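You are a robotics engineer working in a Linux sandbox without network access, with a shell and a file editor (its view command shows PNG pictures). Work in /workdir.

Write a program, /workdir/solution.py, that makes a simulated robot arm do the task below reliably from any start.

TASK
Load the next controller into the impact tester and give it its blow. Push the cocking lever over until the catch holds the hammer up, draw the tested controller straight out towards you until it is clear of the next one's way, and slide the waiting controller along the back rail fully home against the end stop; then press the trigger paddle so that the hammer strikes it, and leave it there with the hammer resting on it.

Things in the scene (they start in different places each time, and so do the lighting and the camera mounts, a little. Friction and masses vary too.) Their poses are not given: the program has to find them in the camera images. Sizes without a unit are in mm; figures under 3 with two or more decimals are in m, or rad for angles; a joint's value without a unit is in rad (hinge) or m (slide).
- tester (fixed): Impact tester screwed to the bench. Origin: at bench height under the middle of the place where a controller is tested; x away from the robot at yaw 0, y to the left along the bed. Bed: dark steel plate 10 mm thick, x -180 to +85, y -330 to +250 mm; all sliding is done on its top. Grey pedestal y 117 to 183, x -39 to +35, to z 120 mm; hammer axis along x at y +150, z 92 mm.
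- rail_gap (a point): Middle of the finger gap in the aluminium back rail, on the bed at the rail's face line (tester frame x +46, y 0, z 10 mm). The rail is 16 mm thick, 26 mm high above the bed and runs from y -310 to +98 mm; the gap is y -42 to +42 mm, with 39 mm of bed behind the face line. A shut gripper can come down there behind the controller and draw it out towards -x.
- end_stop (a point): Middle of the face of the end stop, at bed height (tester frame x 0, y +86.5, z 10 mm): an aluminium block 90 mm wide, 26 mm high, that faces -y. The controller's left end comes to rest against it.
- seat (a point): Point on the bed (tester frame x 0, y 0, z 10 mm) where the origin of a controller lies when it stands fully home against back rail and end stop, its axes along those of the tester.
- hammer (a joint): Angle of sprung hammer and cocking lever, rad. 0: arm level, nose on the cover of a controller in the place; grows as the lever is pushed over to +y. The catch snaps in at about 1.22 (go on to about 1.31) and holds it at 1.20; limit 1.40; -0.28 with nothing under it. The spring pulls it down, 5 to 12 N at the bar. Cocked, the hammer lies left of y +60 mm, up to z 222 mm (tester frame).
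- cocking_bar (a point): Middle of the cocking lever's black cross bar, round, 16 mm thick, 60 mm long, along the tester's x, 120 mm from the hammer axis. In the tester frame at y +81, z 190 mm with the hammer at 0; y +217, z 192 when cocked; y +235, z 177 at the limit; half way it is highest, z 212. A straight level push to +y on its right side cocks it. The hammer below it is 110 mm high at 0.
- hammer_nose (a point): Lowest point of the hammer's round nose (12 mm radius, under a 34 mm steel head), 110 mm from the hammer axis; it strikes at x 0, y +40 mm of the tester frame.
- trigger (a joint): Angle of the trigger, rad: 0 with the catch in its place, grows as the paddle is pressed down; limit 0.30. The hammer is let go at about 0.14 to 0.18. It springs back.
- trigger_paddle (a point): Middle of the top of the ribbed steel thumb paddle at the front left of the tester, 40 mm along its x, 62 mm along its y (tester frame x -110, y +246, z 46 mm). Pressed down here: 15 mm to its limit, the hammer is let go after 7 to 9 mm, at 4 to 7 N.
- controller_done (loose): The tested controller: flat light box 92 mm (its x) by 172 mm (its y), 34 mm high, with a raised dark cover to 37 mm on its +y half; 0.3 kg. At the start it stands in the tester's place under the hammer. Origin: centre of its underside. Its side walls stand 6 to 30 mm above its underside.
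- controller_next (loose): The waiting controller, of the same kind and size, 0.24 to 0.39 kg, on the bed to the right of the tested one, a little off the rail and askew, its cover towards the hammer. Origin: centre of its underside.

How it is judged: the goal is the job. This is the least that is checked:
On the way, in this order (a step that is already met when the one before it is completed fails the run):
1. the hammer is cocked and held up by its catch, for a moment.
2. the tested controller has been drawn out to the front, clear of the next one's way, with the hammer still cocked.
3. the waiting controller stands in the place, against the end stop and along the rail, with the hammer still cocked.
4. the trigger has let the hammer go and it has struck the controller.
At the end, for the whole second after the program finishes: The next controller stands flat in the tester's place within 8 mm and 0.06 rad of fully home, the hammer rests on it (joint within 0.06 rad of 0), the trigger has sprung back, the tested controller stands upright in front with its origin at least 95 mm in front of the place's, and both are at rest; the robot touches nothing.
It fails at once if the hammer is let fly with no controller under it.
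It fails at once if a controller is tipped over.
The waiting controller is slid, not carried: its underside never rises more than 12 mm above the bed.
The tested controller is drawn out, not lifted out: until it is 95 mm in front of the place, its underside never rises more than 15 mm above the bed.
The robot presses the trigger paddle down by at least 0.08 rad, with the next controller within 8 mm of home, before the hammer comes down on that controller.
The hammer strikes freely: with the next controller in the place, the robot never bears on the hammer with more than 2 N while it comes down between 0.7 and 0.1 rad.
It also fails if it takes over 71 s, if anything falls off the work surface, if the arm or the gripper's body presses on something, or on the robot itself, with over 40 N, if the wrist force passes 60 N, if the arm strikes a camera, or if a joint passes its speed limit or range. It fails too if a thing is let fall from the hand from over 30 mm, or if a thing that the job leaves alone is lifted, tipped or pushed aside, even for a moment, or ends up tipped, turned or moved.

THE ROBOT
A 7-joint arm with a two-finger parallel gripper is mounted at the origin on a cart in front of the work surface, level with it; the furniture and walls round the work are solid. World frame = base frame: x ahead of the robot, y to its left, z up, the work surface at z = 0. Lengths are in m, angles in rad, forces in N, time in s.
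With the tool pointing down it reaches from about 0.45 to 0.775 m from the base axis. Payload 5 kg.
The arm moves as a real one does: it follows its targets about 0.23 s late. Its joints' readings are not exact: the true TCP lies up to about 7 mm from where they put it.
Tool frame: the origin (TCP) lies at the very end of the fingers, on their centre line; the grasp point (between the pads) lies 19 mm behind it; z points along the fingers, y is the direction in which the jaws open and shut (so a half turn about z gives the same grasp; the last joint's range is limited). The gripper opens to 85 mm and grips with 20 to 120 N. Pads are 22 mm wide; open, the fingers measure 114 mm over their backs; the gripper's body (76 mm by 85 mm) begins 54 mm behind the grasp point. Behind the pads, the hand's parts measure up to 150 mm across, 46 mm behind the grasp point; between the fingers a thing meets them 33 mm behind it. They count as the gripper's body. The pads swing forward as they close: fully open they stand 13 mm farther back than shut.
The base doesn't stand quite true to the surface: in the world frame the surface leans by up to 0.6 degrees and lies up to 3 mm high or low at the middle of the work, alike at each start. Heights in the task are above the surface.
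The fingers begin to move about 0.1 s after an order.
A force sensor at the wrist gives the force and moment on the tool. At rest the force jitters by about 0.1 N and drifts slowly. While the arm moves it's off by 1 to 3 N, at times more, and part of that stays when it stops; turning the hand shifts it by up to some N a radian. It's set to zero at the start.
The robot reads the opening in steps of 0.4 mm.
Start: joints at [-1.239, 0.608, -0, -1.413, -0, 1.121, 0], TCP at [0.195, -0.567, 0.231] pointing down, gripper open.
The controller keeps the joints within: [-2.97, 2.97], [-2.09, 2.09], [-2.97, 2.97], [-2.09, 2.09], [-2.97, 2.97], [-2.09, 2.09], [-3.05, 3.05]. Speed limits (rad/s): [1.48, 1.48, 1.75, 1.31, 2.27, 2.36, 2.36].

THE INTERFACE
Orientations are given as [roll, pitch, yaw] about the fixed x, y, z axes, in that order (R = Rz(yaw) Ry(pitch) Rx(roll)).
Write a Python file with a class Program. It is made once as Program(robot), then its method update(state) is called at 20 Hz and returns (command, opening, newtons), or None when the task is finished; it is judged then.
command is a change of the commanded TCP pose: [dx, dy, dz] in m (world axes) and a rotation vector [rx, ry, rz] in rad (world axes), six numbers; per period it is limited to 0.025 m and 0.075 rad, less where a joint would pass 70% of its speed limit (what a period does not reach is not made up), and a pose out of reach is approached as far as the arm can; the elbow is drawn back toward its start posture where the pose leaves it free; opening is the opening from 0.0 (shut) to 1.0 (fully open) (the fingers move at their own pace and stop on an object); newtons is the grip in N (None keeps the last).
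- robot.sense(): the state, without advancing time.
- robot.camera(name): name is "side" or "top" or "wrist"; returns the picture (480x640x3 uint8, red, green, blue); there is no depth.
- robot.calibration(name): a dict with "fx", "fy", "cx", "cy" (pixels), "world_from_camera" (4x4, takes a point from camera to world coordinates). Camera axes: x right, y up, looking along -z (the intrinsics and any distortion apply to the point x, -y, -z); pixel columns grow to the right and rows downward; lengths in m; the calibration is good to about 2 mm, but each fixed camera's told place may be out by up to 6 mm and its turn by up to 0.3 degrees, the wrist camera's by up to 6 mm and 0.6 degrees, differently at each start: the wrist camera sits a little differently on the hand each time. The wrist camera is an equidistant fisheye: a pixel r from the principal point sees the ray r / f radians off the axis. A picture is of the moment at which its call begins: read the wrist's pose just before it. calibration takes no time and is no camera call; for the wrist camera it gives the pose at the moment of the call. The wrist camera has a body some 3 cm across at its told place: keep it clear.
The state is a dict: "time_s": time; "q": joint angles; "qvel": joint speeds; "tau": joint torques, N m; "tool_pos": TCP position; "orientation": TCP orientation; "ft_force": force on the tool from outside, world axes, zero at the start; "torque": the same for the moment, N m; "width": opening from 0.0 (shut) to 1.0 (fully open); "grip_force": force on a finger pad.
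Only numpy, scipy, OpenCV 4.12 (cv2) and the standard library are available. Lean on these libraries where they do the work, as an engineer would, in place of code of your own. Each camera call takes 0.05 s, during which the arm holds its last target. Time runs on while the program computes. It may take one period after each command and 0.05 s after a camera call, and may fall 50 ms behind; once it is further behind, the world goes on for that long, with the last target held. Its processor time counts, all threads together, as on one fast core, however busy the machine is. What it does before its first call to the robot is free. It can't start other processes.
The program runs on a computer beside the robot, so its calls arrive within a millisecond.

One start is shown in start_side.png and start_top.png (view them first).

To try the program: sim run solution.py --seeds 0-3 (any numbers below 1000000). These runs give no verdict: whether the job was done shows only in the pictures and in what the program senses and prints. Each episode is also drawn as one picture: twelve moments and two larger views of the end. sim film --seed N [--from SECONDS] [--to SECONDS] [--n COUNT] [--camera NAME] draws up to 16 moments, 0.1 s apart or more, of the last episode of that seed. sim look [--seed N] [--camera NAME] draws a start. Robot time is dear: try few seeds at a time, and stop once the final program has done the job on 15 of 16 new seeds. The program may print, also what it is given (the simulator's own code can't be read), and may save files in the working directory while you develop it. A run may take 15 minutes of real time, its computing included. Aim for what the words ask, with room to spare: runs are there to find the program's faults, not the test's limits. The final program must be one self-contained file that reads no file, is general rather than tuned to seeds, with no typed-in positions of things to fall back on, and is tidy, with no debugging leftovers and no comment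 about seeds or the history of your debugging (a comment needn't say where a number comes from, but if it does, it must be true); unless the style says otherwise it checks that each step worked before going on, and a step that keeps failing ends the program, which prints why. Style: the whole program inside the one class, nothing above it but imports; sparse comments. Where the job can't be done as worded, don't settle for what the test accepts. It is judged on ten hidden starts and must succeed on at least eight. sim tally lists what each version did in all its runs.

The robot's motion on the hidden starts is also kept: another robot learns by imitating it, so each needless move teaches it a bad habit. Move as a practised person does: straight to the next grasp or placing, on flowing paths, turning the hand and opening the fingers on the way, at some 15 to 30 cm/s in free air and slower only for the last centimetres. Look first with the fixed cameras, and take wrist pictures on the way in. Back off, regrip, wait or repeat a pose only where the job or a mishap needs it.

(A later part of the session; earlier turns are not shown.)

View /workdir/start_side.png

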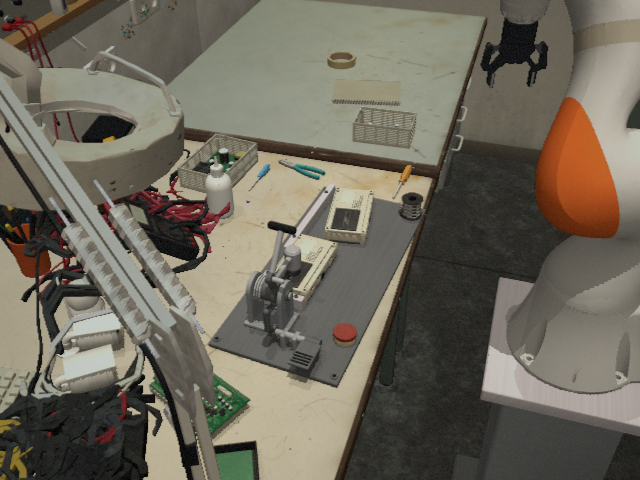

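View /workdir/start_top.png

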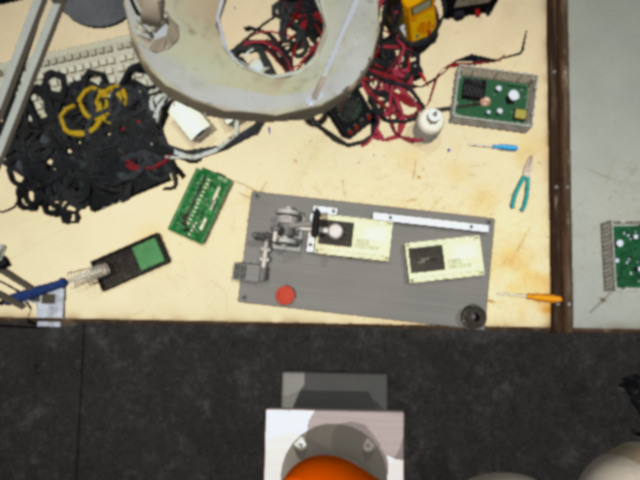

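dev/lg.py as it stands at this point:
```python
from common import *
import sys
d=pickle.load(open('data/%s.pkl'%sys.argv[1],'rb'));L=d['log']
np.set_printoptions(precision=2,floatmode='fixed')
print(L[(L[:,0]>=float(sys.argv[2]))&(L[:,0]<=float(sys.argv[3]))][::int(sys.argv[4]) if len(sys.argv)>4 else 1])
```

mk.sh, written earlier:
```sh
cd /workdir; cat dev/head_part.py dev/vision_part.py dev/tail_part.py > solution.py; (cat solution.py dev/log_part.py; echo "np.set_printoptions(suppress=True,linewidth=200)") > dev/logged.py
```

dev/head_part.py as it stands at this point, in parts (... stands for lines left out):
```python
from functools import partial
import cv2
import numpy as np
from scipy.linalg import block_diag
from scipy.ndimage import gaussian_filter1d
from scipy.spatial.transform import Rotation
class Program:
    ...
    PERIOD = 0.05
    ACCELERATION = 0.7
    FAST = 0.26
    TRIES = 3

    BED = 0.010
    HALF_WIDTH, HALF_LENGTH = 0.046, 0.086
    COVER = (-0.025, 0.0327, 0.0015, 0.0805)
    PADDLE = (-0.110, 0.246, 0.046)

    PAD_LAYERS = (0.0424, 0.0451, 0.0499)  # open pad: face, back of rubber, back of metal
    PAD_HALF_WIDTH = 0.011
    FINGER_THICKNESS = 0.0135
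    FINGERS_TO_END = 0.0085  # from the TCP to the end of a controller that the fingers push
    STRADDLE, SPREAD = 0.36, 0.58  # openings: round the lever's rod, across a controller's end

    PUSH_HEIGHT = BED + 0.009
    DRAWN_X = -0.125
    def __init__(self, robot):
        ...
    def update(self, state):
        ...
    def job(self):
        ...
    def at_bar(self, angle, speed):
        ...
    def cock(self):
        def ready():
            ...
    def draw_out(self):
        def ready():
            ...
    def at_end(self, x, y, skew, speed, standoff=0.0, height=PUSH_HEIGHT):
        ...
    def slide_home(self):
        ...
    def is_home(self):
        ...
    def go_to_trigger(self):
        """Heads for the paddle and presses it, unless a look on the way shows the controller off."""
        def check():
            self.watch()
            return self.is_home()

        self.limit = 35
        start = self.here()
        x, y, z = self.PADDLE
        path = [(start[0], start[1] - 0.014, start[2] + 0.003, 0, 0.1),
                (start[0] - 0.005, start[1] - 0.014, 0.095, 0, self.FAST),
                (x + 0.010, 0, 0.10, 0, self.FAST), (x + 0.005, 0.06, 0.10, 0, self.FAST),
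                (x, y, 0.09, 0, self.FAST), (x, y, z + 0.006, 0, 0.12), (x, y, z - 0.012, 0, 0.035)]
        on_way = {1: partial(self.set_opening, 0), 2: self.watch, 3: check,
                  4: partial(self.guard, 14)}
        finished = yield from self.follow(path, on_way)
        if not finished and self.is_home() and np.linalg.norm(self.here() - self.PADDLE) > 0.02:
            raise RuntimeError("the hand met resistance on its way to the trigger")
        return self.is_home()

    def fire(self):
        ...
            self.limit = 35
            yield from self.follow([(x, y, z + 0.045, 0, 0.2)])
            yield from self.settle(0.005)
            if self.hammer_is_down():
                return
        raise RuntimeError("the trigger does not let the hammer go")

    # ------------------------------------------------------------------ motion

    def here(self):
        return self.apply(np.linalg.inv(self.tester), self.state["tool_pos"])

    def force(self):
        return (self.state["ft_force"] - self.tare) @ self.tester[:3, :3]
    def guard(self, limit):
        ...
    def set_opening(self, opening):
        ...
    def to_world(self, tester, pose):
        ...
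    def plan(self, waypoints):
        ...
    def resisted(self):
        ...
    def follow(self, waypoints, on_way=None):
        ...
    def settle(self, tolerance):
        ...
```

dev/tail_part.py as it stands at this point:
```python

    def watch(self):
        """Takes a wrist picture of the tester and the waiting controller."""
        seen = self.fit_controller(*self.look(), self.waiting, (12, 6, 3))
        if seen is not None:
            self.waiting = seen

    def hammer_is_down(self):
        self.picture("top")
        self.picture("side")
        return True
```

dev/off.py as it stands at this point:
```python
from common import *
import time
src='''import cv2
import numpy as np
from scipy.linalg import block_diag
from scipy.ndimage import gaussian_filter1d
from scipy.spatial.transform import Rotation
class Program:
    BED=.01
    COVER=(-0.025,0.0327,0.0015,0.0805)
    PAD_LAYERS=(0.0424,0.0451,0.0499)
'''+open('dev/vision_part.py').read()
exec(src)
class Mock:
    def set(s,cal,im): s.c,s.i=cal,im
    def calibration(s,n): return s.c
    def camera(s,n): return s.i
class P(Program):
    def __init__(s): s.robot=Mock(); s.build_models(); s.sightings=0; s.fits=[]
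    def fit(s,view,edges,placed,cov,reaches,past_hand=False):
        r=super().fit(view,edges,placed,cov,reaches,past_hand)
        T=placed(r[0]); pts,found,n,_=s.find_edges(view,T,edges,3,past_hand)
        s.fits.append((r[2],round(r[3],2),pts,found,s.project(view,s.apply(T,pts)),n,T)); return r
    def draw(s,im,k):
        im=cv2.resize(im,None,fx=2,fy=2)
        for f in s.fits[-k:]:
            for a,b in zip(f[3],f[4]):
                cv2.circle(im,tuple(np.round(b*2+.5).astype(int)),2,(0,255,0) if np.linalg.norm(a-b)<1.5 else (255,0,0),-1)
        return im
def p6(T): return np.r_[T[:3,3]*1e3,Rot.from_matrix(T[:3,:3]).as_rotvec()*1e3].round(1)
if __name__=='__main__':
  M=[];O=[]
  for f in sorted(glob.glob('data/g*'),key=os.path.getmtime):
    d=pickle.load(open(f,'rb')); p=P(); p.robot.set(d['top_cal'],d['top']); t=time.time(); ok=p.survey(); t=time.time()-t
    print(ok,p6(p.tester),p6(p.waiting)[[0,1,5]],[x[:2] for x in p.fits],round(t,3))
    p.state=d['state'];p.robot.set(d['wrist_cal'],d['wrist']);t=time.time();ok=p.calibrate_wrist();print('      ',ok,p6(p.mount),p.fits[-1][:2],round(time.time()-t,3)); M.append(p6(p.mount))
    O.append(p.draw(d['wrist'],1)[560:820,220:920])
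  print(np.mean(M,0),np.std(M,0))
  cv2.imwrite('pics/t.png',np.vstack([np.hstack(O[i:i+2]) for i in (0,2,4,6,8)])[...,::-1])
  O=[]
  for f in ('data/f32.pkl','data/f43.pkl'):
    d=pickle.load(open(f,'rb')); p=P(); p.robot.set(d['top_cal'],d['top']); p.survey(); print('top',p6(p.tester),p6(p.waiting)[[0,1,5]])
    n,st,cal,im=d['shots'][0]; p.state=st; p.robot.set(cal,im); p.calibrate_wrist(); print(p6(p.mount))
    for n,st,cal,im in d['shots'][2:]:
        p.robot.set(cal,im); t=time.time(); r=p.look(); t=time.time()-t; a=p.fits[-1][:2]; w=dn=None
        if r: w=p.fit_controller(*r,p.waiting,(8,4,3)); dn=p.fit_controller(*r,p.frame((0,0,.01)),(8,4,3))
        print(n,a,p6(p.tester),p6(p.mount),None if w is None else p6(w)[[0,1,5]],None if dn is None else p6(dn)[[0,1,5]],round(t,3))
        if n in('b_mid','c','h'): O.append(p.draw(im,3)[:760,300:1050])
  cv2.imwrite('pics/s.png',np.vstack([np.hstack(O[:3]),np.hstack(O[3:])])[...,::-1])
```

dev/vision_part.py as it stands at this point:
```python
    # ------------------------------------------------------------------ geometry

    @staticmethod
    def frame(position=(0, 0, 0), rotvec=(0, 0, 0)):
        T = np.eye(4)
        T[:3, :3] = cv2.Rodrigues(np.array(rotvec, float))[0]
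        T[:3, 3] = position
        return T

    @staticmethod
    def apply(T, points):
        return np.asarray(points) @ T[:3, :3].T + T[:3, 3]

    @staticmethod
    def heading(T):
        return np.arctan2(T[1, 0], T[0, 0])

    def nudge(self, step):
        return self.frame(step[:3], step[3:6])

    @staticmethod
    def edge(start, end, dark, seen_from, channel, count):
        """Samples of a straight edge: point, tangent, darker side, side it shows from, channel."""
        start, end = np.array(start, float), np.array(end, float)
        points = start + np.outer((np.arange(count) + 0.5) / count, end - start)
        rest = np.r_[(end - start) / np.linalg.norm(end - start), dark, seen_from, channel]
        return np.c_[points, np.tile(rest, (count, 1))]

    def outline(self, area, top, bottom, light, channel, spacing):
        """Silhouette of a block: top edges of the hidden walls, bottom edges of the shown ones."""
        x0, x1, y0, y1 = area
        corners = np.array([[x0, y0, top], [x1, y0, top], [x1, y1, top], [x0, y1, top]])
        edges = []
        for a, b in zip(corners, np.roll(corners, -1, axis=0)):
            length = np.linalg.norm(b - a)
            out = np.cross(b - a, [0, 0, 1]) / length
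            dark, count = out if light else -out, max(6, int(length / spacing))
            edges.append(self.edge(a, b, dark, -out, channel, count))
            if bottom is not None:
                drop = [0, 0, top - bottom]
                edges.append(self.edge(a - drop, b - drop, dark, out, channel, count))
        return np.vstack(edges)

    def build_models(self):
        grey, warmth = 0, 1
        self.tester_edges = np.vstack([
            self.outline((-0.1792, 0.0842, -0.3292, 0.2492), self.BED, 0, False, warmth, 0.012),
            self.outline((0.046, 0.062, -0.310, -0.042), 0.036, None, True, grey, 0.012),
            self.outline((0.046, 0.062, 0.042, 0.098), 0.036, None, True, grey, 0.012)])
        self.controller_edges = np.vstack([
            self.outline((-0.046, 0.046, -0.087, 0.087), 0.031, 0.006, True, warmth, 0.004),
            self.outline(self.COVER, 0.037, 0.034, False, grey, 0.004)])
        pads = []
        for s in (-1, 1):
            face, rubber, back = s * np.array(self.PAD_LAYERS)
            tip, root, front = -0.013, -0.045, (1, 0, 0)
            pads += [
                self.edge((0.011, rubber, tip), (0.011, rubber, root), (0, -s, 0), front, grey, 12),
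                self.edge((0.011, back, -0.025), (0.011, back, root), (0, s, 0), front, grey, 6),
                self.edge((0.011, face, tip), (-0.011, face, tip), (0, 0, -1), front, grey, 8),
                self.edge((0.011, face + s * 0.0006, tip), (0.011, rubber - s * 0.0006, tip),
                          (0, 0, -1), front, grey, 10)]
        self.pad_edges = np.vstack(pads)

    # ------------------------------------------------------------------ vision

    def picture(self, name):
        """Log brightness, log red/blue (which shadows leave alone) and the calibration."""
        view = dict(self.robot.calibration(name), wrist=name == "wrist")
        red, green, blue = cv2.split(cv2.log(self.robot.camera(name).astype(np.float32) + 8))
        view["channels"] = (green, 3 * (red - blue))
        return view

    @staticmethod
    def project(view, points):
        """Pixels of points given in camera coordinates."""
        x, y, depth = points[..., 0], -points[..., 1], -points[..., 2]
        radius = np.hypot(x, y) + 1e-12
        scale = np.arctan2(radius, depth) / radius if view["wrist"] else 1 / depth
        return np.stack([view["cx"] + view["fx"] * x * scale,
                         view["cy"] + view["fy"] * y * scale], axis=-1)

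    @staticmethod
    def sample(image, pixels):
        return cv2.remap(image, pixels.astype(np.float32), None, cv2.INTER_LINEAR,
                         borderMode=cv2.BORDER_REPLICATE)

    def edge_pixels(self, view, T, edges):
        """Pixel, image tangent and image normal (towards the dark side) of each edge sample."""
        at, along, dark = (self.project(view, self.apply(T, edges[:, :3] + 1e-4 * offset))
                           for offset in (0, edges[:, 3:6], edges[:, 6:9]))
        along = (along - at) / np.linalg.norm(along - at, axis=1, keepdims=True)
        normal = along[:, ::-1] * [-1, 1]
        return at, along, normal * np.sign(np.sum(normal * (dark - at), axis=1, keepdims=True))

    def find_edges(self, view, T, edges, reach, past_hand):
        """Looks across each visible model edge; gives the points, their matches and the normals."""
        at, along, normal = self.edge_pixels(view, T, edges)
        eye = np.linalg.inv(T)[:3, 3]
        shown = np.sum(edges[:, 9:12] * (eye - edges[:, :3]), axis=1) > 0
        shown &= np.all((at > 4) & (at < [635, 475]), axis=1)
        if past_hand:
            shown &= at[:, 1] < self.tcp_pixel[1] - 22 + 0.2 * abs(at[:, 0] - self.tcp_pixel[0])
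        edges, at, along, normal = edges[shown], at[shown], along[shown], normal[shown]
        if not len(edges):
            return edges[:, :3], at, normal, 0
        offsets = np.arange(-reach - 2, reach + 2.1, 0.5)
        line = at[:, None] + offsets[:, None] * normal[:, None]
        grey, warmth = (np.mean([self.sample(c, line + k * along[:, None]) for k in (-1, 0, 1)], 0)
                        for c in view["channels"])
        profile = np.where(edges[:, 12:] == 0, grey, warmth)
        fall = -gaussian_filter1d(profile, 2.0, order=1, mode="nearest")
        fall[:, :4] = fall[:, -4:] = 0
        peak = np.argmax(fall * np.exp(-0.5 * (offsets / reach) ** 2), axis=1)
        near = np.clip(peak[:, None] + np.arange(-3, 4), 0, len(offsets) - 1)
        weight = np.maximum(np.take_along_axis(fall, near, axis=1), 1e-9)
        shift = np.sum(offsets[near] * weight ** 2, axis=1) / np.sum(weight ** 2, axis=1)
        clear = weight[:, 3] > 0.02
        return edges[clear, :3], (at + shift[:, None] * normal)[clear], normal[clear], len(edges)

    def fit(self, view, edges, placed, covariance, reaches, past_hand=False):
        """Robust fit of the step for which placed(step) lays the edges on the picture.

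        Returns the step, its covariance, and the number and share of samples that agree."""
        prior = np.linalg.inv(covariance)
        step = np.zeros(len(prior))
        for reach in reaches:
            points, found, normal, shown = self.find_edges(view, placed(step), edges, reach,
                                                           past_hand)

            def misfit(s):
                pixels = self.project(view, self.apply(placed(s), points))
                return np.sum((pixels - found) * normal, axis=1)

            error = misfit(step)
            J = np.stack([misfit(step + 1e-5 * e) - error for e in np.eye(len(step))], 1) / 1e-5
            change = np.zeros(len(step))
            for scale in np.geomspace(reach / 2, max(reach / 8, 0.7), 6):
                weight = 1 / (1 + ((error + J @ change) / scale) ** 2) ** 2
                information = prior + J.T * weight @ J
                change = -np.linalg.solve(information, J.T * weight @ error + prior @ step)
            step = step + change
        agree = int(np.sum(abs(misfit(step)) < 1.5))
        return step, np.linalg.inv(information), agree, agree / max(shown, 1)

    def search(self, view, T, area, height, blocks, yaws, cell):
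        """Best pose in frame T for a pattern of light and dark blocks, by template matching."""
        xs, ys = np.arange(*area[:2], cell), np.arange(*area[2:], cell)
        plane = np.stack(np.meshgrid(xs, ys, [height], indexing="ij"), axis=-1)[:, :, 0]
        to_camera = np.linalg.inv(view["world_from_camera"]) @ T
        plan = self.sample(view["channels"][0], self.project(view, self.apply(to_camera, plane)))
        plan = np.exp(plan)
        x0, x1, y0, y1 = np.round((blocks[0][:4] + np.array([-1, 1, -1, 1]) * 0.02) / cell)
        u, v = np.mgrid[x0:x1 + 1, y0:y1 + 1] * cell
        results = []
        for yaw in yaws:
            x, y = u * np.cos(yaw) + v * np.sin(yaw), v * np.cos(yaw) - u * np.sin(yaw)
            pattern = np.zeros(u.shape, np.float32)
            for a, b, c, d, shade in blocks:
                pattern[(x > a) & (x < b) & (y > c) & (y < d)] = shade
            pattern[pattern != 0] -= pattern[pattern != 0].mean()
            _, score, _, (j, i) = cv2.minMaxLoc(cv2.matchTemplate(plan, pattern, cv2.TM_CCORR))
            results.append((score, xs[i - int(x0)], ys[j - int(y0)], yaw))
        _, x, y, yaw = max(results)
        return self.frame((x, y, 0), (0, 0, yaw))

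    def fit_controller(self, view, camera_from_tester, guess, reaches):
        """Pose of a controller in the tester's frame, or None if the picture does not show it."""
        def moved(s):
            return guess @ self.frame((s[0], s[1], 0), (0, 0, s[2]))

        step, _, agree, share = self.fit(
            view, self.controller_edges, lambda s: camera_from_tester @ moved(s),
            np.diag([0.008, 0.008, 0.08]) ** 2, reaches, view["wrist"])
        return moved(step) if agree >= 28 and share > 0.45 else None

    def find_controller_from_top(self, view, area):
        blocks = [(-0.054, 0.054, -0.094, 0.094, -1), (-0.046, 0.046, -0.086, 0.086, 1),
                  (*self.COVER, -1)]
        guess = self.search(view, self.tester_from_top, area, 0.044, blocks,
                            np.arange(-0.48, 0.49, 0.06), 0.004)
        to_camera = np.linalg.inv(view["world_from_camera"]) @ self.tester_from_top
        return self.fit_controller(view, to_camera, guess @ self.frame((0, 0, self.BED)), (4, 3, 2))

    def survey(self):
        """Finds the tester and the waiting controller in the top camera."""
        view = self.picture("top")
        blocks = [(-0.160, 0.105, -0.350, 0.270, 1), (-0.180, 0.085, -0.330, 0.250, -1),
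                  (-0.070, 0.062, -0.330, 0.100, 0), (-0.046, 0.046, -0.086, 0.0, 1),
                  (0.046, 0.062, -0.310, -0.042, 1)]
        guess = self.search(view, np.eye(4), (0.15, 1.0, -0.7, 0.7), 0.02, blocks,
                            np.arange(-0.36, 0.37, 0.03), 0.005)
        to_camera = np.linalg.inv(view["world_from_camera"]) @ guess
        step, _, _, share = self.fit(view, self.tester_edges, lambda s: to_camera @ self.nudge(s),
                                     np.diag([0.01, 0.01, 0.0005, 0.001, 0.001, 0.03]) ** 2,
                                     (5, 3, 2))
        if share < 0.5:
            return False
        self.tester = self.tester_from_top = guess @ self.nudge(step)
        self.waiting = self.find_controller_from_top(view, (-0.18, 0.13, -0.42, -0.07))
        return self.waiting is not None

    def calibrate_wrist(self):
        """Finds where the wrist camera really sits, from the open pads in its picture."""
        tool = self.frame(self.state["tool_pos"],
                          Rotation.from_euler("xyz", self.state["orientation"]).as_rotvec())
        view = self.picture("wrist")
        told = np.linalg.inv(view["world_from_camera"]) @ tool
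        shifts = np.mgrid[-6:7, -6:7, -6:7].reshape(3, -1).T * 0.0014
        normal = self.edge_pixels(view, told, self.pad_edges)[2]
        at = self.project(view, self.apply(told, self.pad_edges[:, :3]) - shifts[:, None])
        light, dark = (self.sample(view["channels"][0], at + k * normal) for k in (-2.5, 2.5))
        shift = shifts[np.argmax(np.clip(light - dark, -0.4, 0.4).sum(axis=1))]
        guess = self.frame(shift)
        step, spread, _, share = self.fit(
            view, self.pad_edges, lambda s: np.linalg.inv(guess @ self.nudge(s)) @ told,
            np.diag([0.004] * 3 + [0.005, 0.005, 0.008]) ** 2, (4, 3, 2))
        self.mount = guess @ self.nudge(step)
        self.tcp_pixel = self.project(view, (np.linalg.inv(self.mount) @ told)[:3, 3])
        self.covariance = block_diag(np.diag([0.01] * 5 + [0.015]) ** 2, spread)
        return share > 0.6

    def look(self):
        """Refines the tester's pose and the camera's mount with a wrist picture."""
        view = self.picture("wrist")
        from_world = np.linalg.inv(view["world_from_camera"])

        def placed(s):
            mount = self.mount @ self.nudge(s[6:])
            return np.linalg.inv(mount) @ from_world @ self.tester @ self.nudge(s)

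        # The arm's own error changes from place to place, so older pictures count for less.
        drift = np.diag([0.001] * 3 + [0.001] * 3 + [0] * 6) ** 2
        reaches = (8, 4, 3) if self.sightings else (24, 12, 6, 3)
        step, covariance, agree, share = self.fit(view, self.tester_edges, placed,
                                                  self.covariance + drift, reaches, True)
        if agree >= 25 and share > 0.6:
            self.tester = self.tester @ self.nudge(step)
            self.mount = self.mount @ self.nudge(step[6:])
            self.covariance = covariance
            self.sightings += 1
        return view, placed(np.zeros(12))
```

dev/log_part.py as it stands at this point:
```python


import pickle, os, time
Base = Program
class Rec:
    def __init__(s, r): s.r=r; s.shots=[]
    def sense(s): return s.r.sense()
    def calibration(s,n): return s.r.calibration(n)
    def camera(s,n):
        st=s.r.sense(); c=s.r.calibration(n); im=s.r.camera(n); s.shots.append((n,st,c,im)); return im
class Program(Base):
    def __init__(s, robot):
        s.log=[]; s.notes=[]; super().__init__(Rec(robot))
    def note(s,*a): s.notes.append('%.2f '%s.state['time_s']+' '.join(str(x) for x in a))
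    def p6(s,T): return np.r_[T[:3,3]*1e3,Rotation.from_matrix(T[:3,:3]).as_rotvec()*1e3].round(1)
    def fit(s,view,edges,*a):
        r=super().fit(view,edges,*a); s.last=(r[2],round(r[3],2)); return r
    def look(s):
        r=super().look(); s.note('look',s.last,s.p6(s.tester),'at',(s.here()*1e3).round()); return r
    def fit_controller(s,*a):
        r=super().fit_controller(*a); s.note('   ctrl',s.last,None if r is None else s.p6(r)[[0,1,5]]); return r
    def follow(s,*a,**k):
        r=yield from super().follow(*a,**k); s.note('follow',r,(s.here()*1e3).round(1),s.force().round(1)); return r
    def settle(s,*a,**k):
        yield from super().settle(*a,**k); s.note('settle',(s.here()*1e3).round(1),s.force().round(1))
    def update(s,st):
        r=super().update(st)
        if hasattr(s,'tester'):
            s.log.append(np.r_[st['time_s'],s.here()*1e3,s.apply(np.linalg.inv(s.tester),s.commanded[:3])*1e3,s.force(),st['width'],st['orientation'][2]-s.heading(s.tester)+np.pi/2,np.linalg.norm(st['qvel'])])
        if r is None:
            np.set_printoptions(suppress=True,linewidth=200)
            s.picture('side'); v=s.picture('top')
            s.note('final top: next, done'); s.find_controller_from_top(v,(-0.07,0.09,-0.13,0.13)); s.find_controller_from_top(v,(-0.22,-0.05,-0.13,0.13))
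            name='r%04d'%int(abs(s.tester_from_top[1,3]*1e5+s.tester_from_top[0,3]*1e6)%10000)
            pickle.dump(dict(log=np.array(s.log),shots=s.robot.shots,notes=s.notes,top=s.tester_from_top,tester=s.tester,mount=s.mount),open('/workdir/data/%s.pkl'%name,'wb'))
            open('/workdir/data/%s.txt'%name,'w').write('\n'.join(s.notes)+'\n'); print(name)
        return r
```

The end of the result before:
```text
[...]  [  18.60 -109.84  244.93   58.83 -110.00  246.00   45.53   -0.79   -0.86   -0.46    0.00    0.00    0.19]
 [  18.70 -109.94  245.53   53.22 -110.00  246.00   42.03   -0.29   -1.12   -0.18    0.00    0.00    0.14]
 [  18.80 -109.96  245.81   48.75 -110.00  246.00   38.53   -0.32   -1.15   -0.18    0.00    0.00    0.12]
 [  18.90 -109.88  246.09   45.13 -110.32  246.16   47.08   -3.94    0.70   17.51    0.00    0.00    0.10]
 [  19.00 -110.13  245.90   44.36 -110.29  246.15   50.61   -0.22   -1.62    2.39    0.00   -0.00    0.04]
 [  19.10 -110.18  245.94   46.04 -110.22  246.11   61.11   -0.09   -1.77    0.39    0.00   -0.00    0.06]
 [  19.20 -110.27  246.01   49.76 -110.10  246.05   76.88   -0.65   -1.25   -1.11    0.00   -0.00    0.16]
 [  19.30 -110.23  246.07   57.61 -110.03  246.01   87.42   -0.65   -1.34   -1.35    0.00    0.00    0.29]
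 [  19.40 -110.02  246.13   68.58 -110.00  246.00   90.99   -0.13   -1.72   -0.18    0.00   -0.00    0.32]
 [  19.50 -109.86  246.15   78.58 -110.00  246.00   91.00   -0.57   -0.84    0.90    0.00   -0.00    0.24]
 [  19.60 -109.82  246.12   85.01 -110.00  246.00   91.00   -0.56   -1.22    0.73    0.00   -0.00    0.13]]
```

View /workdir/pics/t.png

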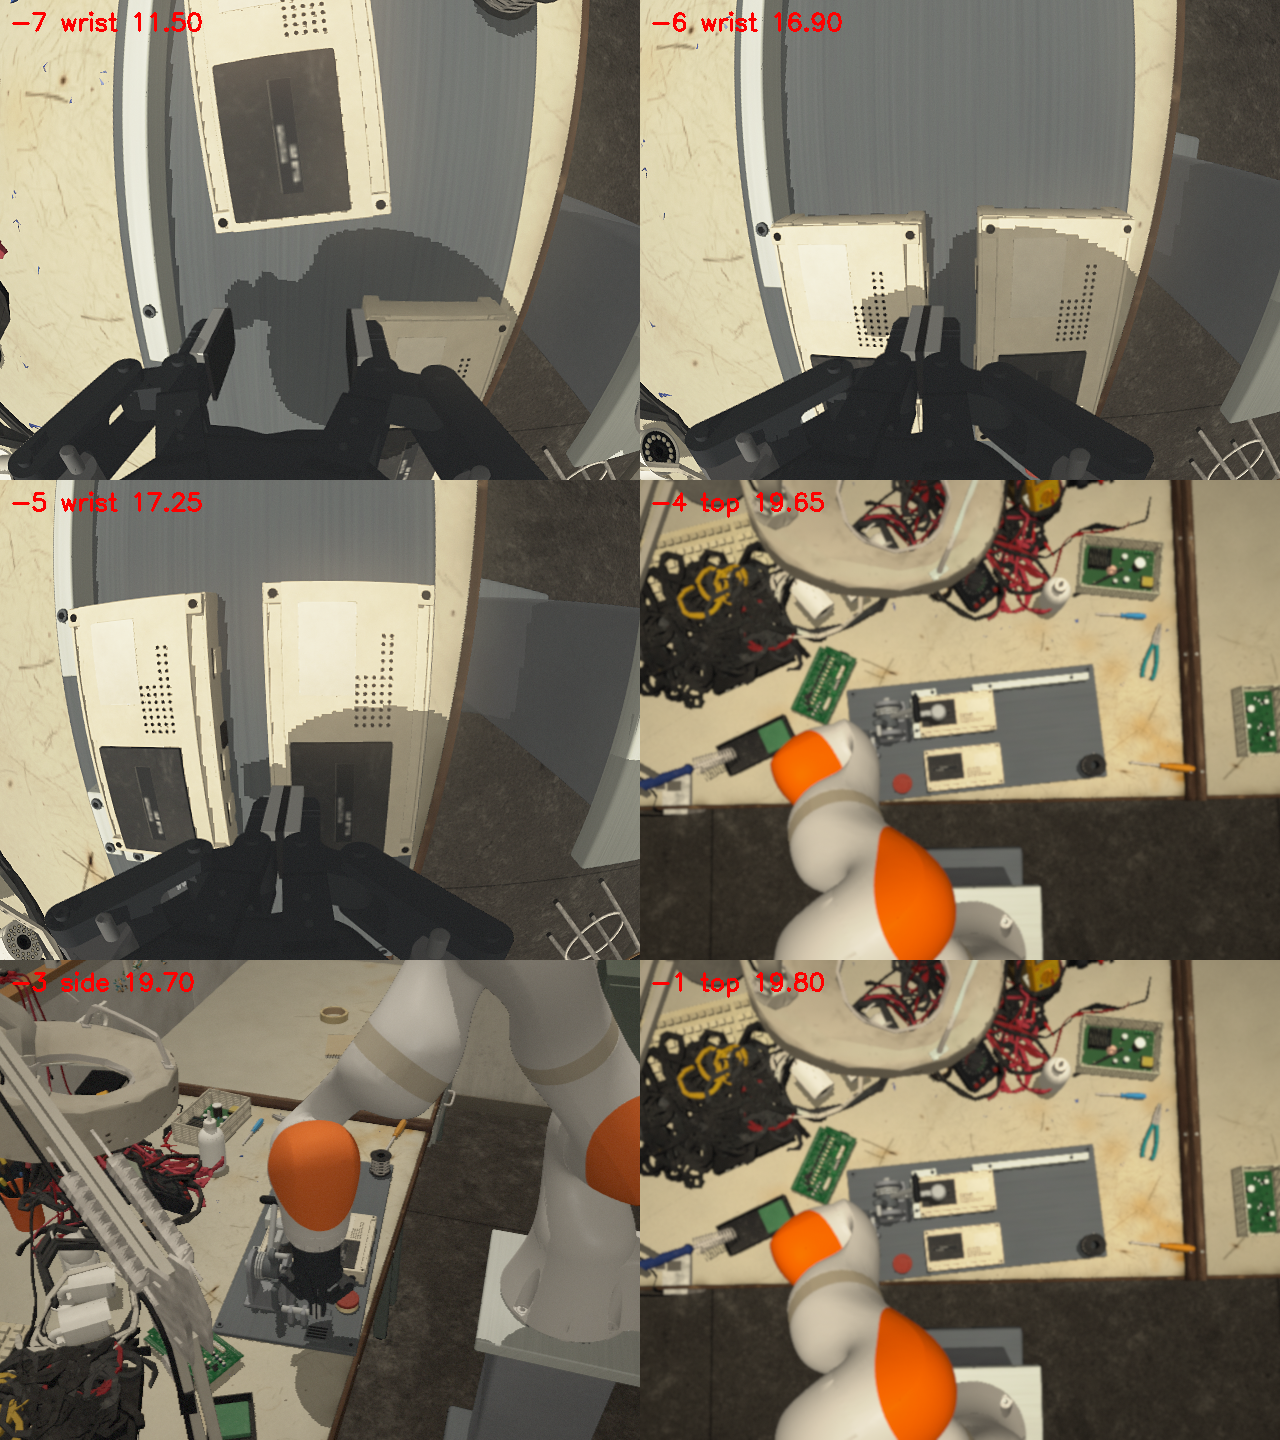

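```bash
cd /workdir; python3 dev/lg.py r6789 18.6 19.2; sim film --seed 1 --from 18.6 --to 19.3 --n 8 --camera top;  sim film --seed 1 --from 18.6 --to 19.3 --n 8 --camera wrist; sim film --seed 1 --from 18.6 --to 19.3 --n 8 --camera side; sim tally
```

```text
[[  18.60 -109.84  244.93   58.83 -110.00  246.00   45.53   -0.79   -0.86   -0.46    0.00    0.00    0.19]
 [  18.65 -109.91  245.29   55.82 -110.00  246.00   43.78   -0.41   -0.95   -0.49    0.00    0.00    0.16]
 [  18.70 -109.94  245.53   53.22 -110.00  246.00   42.03   -0.29   -1.12   -0.18    0.00    0.00    0.14]
 [  18.75 -109.95  245.69   50.89 -110.00  246.00   40.28   -0.42   -1.28    0.20    0.00    0.00    0.13]
 [  18.80 -109.96  245.81   48.75 -110.00  246.00   38.53   -0.32   -1.15   -0.18    0.00    0.00    0.12]
 [  18.85 -109.91  245.89   46.88 -110.29  245.79   48.84   -3.73   -1.00   19.10    0.00    0.00    0.10]
 [  18.90 -109.88  246.09   45.13 -110.32  246.16   47.08   -3.94    0.70   17.51    0.00    0.00    0.10]
 [  18.95 -110.00  246.07   44.06 -110.31  246.16   48.04   -0.19   -1.23   -1.88    0.00    0.00    0.01]
 [  19.00 -110.13  245.90   44.36 -110.29  246.15   50.61   -0.22   -1.62    2.39    0.00   -0.00    0.04]
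 [  19.05 -110.12  245.92   45.10 -110.26  246.13   54.98   -0.08   -1.73    0.58    0.00   -0.00    0.05]
 [  19.10 -110.18  245.94   46.04 -110.22  246.11   61.11   -0.09   -1.77    0.39    0.00   -0.00    0.06]
 [  19.15 -110.22  245.97   47.50 -110.16  246.08   68.98   -0.39   -2.34   -0.38    0.00   -0.00    0.11]
 [  19.20 -110.27  246.01   49.76 -110.10  246.05   76.88   -0.65   -1.25   -1.11    0.00   -0.00    0.16]]
picture: /workdir/pics/part_1_1.png
picture: /workdir/pics/part_2_1.png
picture: /workdir/pics/part_3_1.png
version 1, dev/grab.py: 10 runs, on seeds 0-9; peak wrist force 0 N, highest fall 0 mm, largest shift of a thing to be left alone 0 mm
version 2, dev/fly.py: 2 runs, on seeds 0-1; peak wrist force 1 N, highest fall 0 mm, largest shift of a thing to be left alone 0 mm
version 3, dev/logged.py: 1 runs, on seeds 1; peak wrist force 26 N, highest fall 0 mm, largest shift of a thing to be left alone 0 mm
version 4, dev/logged.py: 1 runs, on seeds 1; peak wrist force 10 N, highest fall 0 mm, largest shift of a thing to be left alone 0 mm
version 5, dev/logged.py: 1 runs, on seeds 1; peak wrist force 44 N, highest fall 0 mm, largest shift of a thing to be left alone 0 mm
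version 6, dev/logged.py: 1 runs, on seeds 1; peak wrist force 17 N, highest fall 0 mm, largest shift of a thing to be left alone 0 mm
The program as it stands hasn't run.
```

View /workdir/pics/part_1_1.png

View /workdir/pics/part_2_1.png

View /workdir/pics/part_3_1.png

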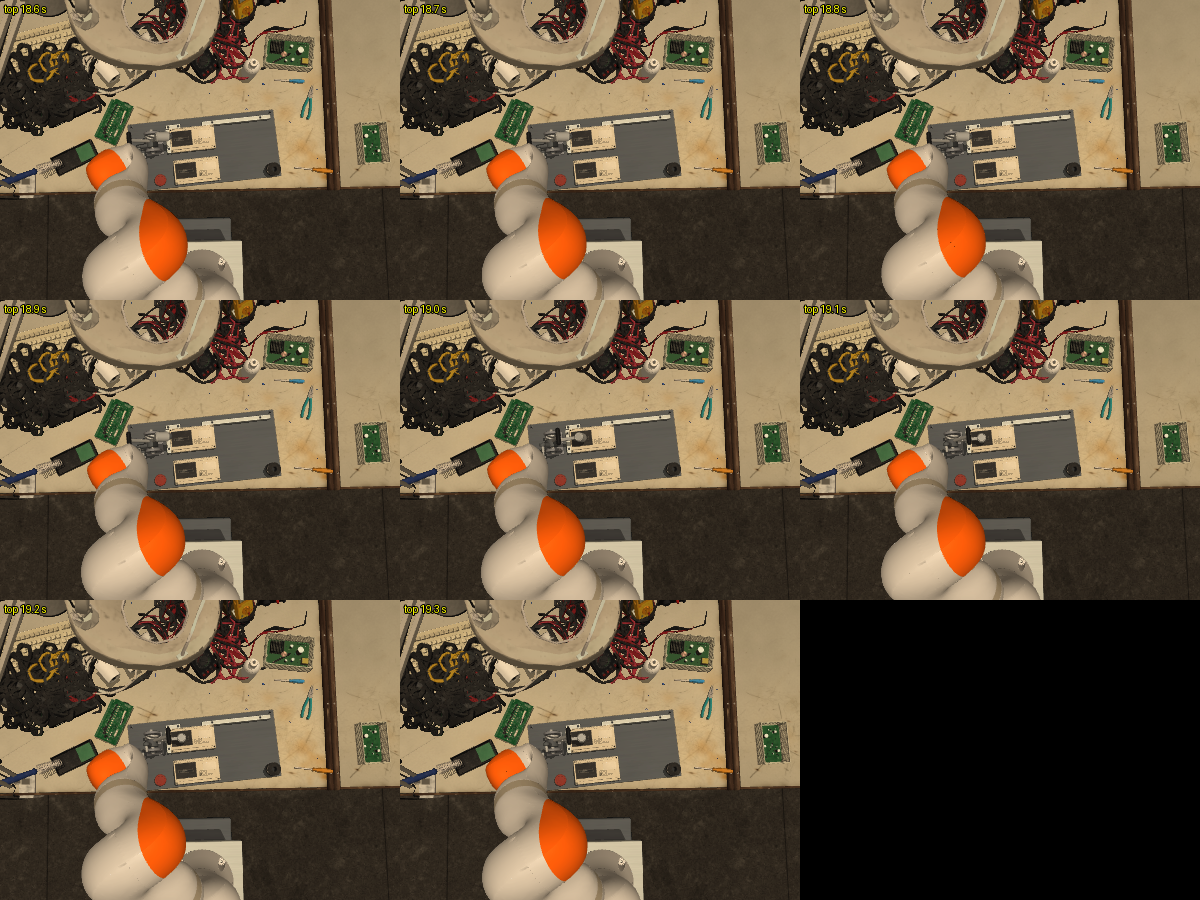

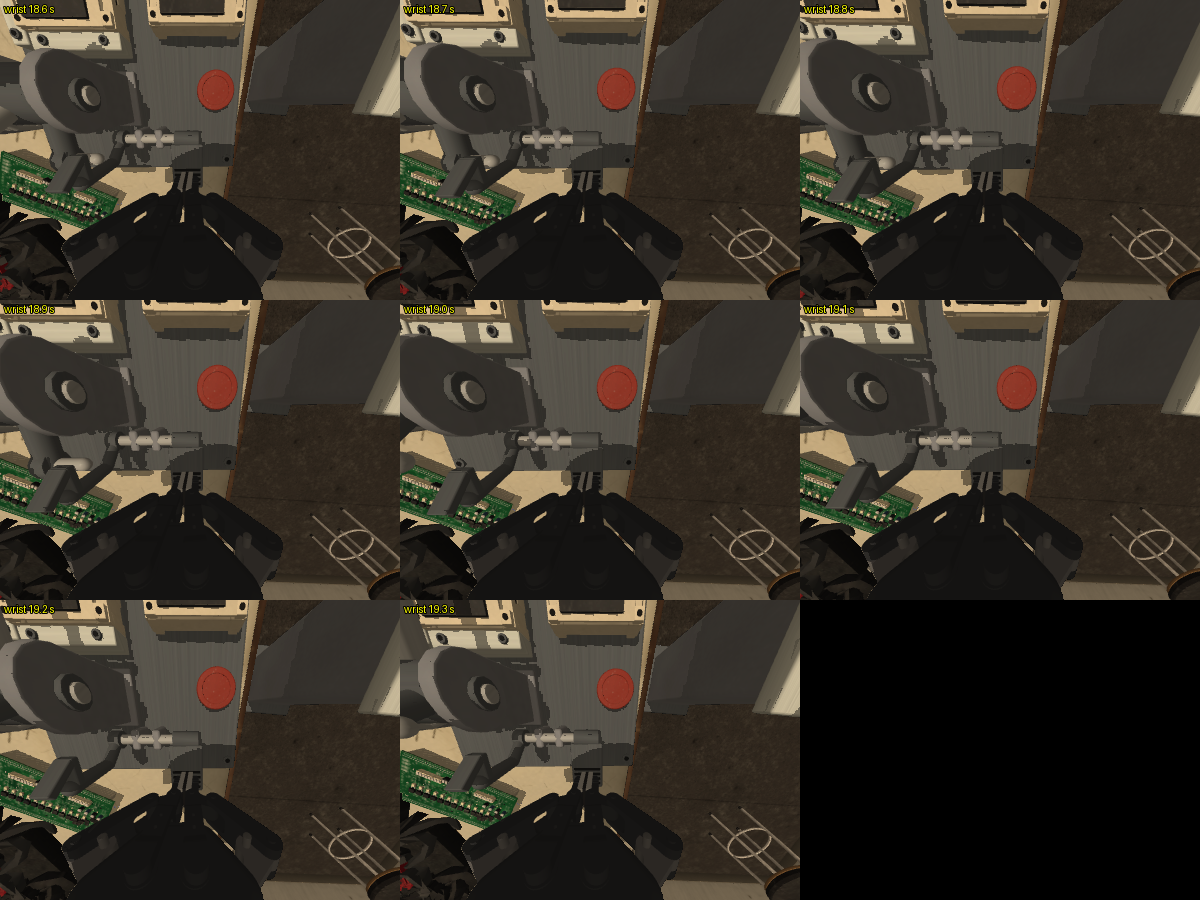

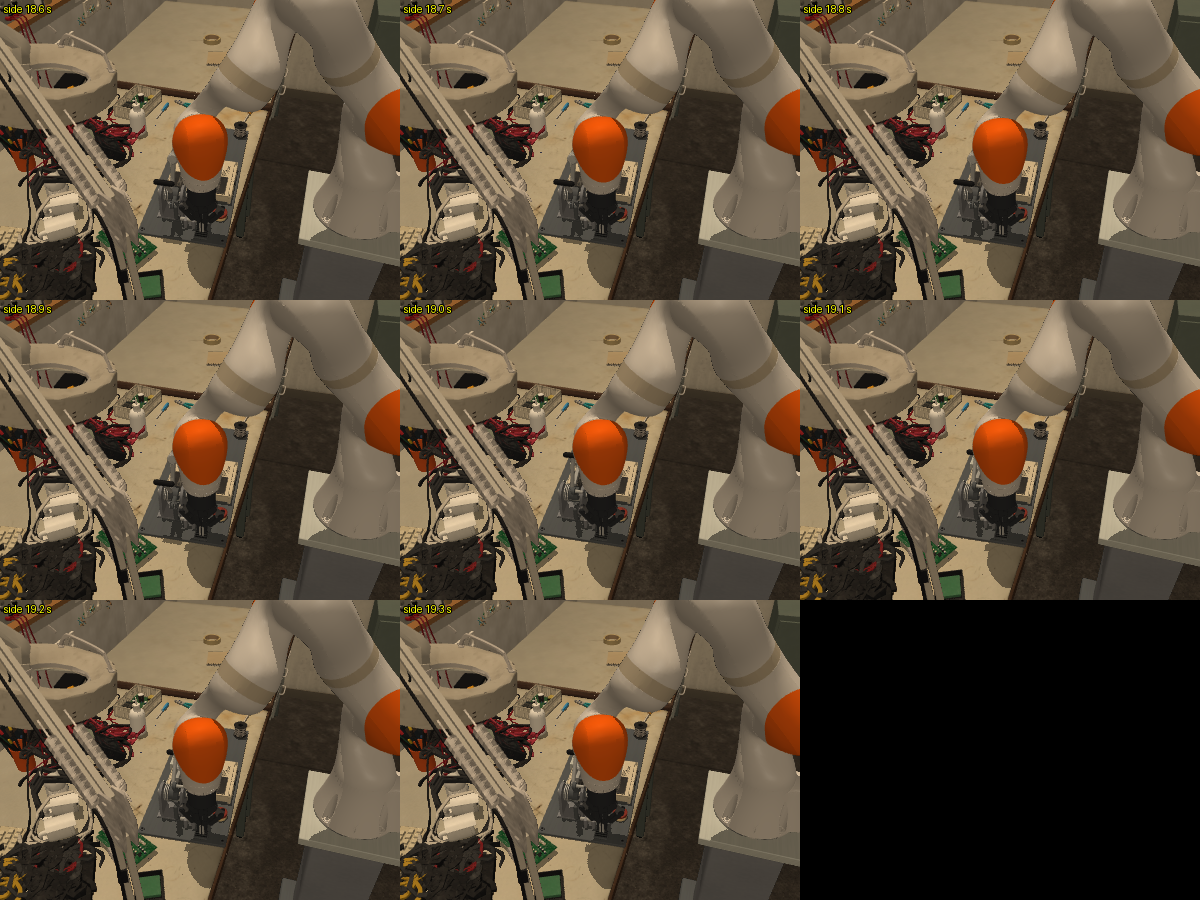

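```bash
cd /workdir; python3 - <<'E'
p='dev/head_part.py';s=open(p).read()
def rep(a,b,n=1):
    global s
    assert s.count(a)>=1,a
    s=s.replace(a,b)
rep("    PADDLE = (-0.110, 0.246, 0.046)\n","    PADDLE = (-0.110, 0.256, 0.046)  # TCP that has the fingers' near edge on the paddle's middle\n")
a=s.index('        """Heads for the paddle');b=s.index("    # ------------------------------------------------------------------ motion")
s=s[:a]+'''        """Heads for the paddle, unless a look on the way shows the controller is not home."""
        def check():
            self.watch()
            return self.is_home()

        self.limit = 35
        start = self.here()
        x, y, z = self.PADDLE
        path = [(start[0], start[1] - 0.014, start[2] + 0.003, 0, 0.1),
                (start[0] - 0.005, start[1] - 0.014, 0.095, 0, self.FAST),
                (x + 0.010, 0, 0.10, 0, self.FAST), (x + 0.005, 0.06, 0.10, 0, self.FAST),
                (x, y, 0.09, 0, self.FAST), (x, y, z + 0.006, 0, 0.15)]
        on_way = {1: partial(self.set_opening, 0), 2: self.watch, 3: check}
        if not (yield from self.follow(path, on_way)) and self.is_home():
            raise RuntimeError("the hand met resistance on its way to the trigger")
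        return self.is_home()

    def fire(self):
        x, y, z = self.PADDLE
        for attempt in range(self.TRIES):
            if attempt:
                yield from self.follow([(x, y, z + 0.006, 0, 0.15)])
            yield from self.press(0.0115 + 0.002 * attempt)
            self.limit = 35
            yield from self.follow([(x, y, z + 0.040, 0, 0.2)])
            yield from self.settle(0.008)
            if self.hammer_is_down():
                return
        raise RuntimeError("the trigger does not let the hammer go")

    def press(self, depth):
        """Presses the paddle down by a depth counted from the first touch."""
        self.guard(20)
        top, touched = self.PADDLE[2], False
        while True:
            height = self.here()[2]
            if not touched and self.force()[2] > 2.5 and abs(height - top) < 0.006:
                top, touched = height + 0.0007, True
            left = self.target[2] - self.state["tool_pos"][2] + height - (top - depth)
            if left < 1e-4 or self.resisted():
                break
            self.target[2] -= min(left, 0.025 * self.PERIOD)
            yield
        yield from self.settle(0.001)

'''+s[b:]
open(p,'w').write(s)
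p='dev/tail_part.py';s=open(p).read()
s=s[:s.index("    def hammer_is_down")]+'''    def bar_shade(self, view):
        """Log brightness, from the top, of the place where the black bar is with the hammer down."""
        x, y = np.meshgrid(np.linspace(-0.02, 0.02, 15), 0.081 + np.linspace(-0.008, 0.008, 9))
        points = np.stack([x, y, np.full_like(x, 0.190)], axis=-1)
        to_camera = np.linalg.inv(view["world_from_camera"]) @ self.tester_from_top
        shades = self.sample(view["channels"][0], self.project(view, self.apply(to_camera, points)))
        return np.percentile(shades, 80, axis=1).min()

    def hammer_is_down(self):
        return self.bar_shade(self.picture("top")) < self.bar_at_start + 0.35
'''
open(p,'w').write(s)
p='dev/vision_part.py';s=open(p).read()
rep("        self.waiting = self.find_controller_from_top","        self.bar_at_start = self.bar_shade(view)\n        self.waiting = self.find_controller_from_top")
open(p,'w').write(s)
p='dev/log_part.py';s=open(p).read()
rep("    def update(s,st):",'''    def bar_shade(s,v):
        r=super().bar_shade(v); s.note('bar',round(float(r),2)); return r
    def press(s,d):
        s.note('cocked bar:'); s.bar_shade(s.picture('top')); yield from super().press(d)
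    def update(s,st):''')
open(p,'w').write(s)
E
sh dev/mk.sh; sim run dev/logged.py --seeds 6-8 | tee /tmp/o; for r in $(grep -oE "r[0-9]{4}" /tmp/o); do echo == $r; cat data/$r.txt; done
```

```text
seed 6: ran (21.2 s)
  peaks (forces smoothed over 0.04 s; joint_speed as a share of its limit): {'wrist_N': 13.69, 'joint_speed': 0.43}
  printed:
    r5755
seed 7: ran (21.3 s)
  peaks (forces smoothed over 0.04 s; joint_speed as a share of its limit): {'wrist_N': 13.43, 'joint_speed': 0.37}
  printed:
    r5809
seed 8: ran (21.4 s)
  peaks (forces smoothed over 0.04 s; joint_speed as a share of its limit): {'wrist_N': 13.32, 'joint_speed': 0.41}
  printed:
    r5240
seed 6 drawn, picture: /workdir/pics/film_19_6.png
seed 7 drawn, picture: /workdir/pics/film_19_7.png
seed 8 drawn, picture: /workdir/pics/film_19_8.png
3 run
== r5755
0.00 bar 4.29
0.00    ctrl (187, 0.94) [ -23.4 -226.4  238.8]
1.95 look (67, 0.96) [549.5 -43.4  -2.5  -1.6   1.6 -29.3] at [-105. -245.  186.]
1.95    ctrl (144, 0.97) [ -22.  -224.1  257.4]
2.40 look (86, 0.93) [550.2 -43.1  -3.7  -3.4  -2.7 -29.7] at [ -47. -162.  172.]
2.40    ctrl (186, 0.94) [ -22.  -224.6  254.2]
2.75 look (73, 1.0) [550.5 -42.2  -3.7  -3.2  -5.2 -29.4] at [-15. -93. 157.]
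2.75    ctrl (150, 1.0) [ -21.7 -225.5  258. ]
5.10 follow True [  0.3 198.4 173.5] [ 1.  -6.6  5.1]
5.40 settle [  0.2 206.7 167.9] [ 0.8 -6.3  5.6]
5.85 follow True [  0.1 194.2 176.5] [-0.3 -1.6 -0.2]
5.95 settle [  0.1 189.6 179.7] [ 0.1 -1.  -0.2]
7.85 look (87, 0.98) [551.1 -42.7  -3.7  -3.2  -7.4 -30.2] at [ 70.   3. 183.]
9.80 follow True [-48.   -0.1  18.9] [ 0.3  0.1 -0.2]
10.05 settle [-62.8  -0.   19. ] [ 0.5  0.3 -1.7]
10.05 look (14, 0.36) [551.1 -42.7  -3.7  -3.2  -7.4 -30.2] at [-63.  -0.  19.]
10.05    ctrl (34, 0.52) [-122.7   -0.7   -0.6]
11.25 look (52, 0.95) [550.2 -42.8  -3.4  -3.7  -6.4 -30.2] at [ -33. -106.   84.]
11.25    ctrl (145, 1.0) [ -21.6 -225.   257.4]
15.30 follow False [ -1.5 -94.6  19. ] [ -0.9 -10.   -0.1]
16.50 look (60, 0.98) [550.6 -42.2  -3.2  -3.4  -6.  -30.1] at [-54. -53.  97.]
16.50    ctrl (39, 0.68) [-0.2  2.7 -0.4]
16.85 look (55, 0.92) [550.8 -42.1  -2.8  -2.8  -6.9 -30.1] at [-94.  10.  99.]
16.85    ctrl (116, 0.89) [ 0.2  1.2 -3.2]
18.15 follow True [-109.8  253.8   64.2] [ 1.3  0.2 -0.9]
18.15 cocked bar:
18.15 bar 5.2
19.10 settle [-110.   256.    37.6] [-0.1 -0.5  2.3]
19.65 follow True [-109.8  256.2   70.5] [-0.5  0.5  2. ]
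19.75 settle [-109.8  256.1   78.3] [-0.3  0.3  1.8]
19.75 bar 4.26
19.75 final top: next, done
19.75    ctrl (176, 0.89) [-1.1  0.1 -3.5]
19.75    ctrl (49, 0.25) None
== r5809
0.00 bar 3.95
0.00    ctrl (198, 1.0) [ -19.7 -219.9   82.4]
2.10 look (67, 1.0) [551.   13.5  -2.1   0.5   3.5 -56. ] at [-101. -253.  186.]
2.10    ctrl (124, 0.95) [ -18.3 -215.3   83.6]
2.55 look (85, 0.94) [552.3  13.5  -3.2  -1.2  -0.1 -57.2] at [ -50. -168.  173.]
2.55    ctrl (185, 0.93) [ -18.3 -216.7   83.7]
2.90 look (73, 1.0) [552.7  14.1  -3.6  -1.9  -2.4 -56.9] at [ -18. -100.  159.]
2.90    ctrl (158, 1.0) [ -18.1 -217.6   85.1]
5.30 follow True [  0.3 199.3 173. ] [ 0.7 -5.5  5.2]
5.60 settle [  0.3 206.7 167.9] [ 1.3 -5.1  5.7]
6.05 follow True [  0.1 194.2 176.6] [-0.2  0.1 -0.2]
6.15 settle [  0.1 189.6 179.7] [-0.  -0.   0.3]
8.05 look (86, 0.98) [553.4  13.5  -3.5  -1.9  -4.9 -57.7] at [ 70.   3. 182.]
10.00 follow True [-48.1   0.1  18.9] [ 0.3  0.4 -1.9]
10.25 settle [-62.8   0.   19. ] [ 0.7  0.2 -2.2]
10.25 look (14, 0.36) [553.4  13.5  -3.5  -1.9  -4.9 -57.7] at [-63.   0.  19.]
10.25    ctrl (39, 0.59) [-122.5   -0.7    1.6]
11.45 look (52, 0.95) [552.7  13.5  -3.2  -2.6  -3.6 -57.8] at [ -37. -106.   84.]
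11.45    ctrl (150, 1.0) [ -18.2 -217.2   84.6]
15.40 follow False [ -1.5 -95.3  19. ] [ -1.1 -10.8   0.2]
16.60 look (52, 0.84) [553.2  14.1  -3.2  -2.2  -3.2 -58. ] at [-54. -53.  97.]
16.60    ctrl (39, 0.68) [-0.4  2.6  0.6]
16.95 look (44, 0.73) [553.6  14.2  -3.   -1.7  -4.2 -58.5] at [-94.  10. 100.]
16.95    ctrl (115, 0.88) [ 0.2  1.3 -4.7]
18.25 follow True [-109.8  253.8   64.2] [ 1.1  0.6 -0.5]
18.25 cocked bar:
18.25 bar 5.12
19.20 settle [-110.   256.    37.6] [ 0.1 -0.3  1.6]
19.75 follow True [-109.8  256.2   70.5] [-0.5 -0.4  1.4]
19.85 settle [-109.8  256.2   78.3] [-0.3  0.1  1.1]
19.85 bar 3.84
19.85 final top: next, done
19.85    ctrl (192, 0.97) [-1.7 -2.   0.6]
19.85    ctrl (198, 1.0) [-123.9   -2.5    2.7]
== r5240
0.00 bar 4.06
0.00    ctrl (187, 0.94) [ -39.4 -217.2   44.6]
2.10 look (66, 0.97) [544.8  22.2  -3.2  -2.2   8.9  54.4] at [-117. -255.  186.]
2.10    ctrl (120, 0.94) [ -39.2 -215.5   78.9]
2.60 look (89, 0.97) [545.7  22.6  -5.   -5.    6.1  53. ] at [ -48. -163.  172.]
2.60    ctrl (185, 0.93) [ -39.6 -216.5   77.7]
2.95 look (74, 1.0) [545.7  23.9  -5.   -4.7   3.   54.1] at [-15. -93. 157.]
2.95    ctrl (148, 0.95) [ -39.3 -217.9   80.2]
5.30 follow True [  0.3 198.5 173.5] [ 0.3 -5.1  6. ]
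5.60 settle [  0.3 206.7 167.9] [ 1.3 -5.2  6.1]
6.05 follow True [  0.1 194.2 176.5] [-1.2 -0.6  0.6]
6.15 settle [  0.1 189.6 179.7] [-0.5 -0.2  0.7]
8.05 look (89, 0.99) [545.8  21.9  -5.   -3.3  -1.5  53.4] at [ 71.   5. 182.]
10.00 follow True [-48.1  -0.   18.9] [-0.5 -0.4 -1.5]
10.25 settle [-62.8  -0.   19. ] [ 0.4 -0.  -1.1]
10.25 look (14, 0.36) [545.8  21.9  -5.   -3.3  -1.5  53.4] at [-63.  -0.  19.]
10.25    ctrl (49, 0.74) [-123.    -1.1    1.5]
11.45 look (53, 0.96) [545.3  21.6  -3.9  -5.2  -0.3  54. ] at [ -44. -107.   83.]
11.45    ctrl (137, 0.91) [ -39.3 -216.9   77.3]
15.50 follow False [ -1.5 -94.4  19. ] [-0.9 -8.5 -0.3]
16.70 look (52, 0.84) [545.1  23.6  -4.   -4.8   1.   54. ] at [-53. -54.  97.]
16.70    ctrl (46, 0.81) [-2.5  2.  13.9]
17.05 look (48, 0.77) [545.5  23.8  -3.5  -3.8   0.   53.7] at [-94.   9.  99.]
17.05    ctrl (103, 0.77) [ 0.2  0.2 -4. ]
18.35 follow True [-109.8  253.7   64.3] [ 0.6  1.1 -0.6]
18.35 cocked bar:
18.35 bar 5.32
19.30 settle [-109.9  256.    37.6] [ 0.9 -1.1  1.8]
19.85 follow True [-109.8  256.2   70.5] [ 0.7 -0.1  1.1]
19.95 settle [-109.8  256.2   78.3] [ 0.4 -0.3  0.7]
19.95 bar 3.93
19.95 final top: next, done
19.95    ctrl (187, 0.94) [-1.8 -0.3 -5.7]
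19.95    ctrl (196, 0.99) [-123.5   -2.1  -13.4]
```

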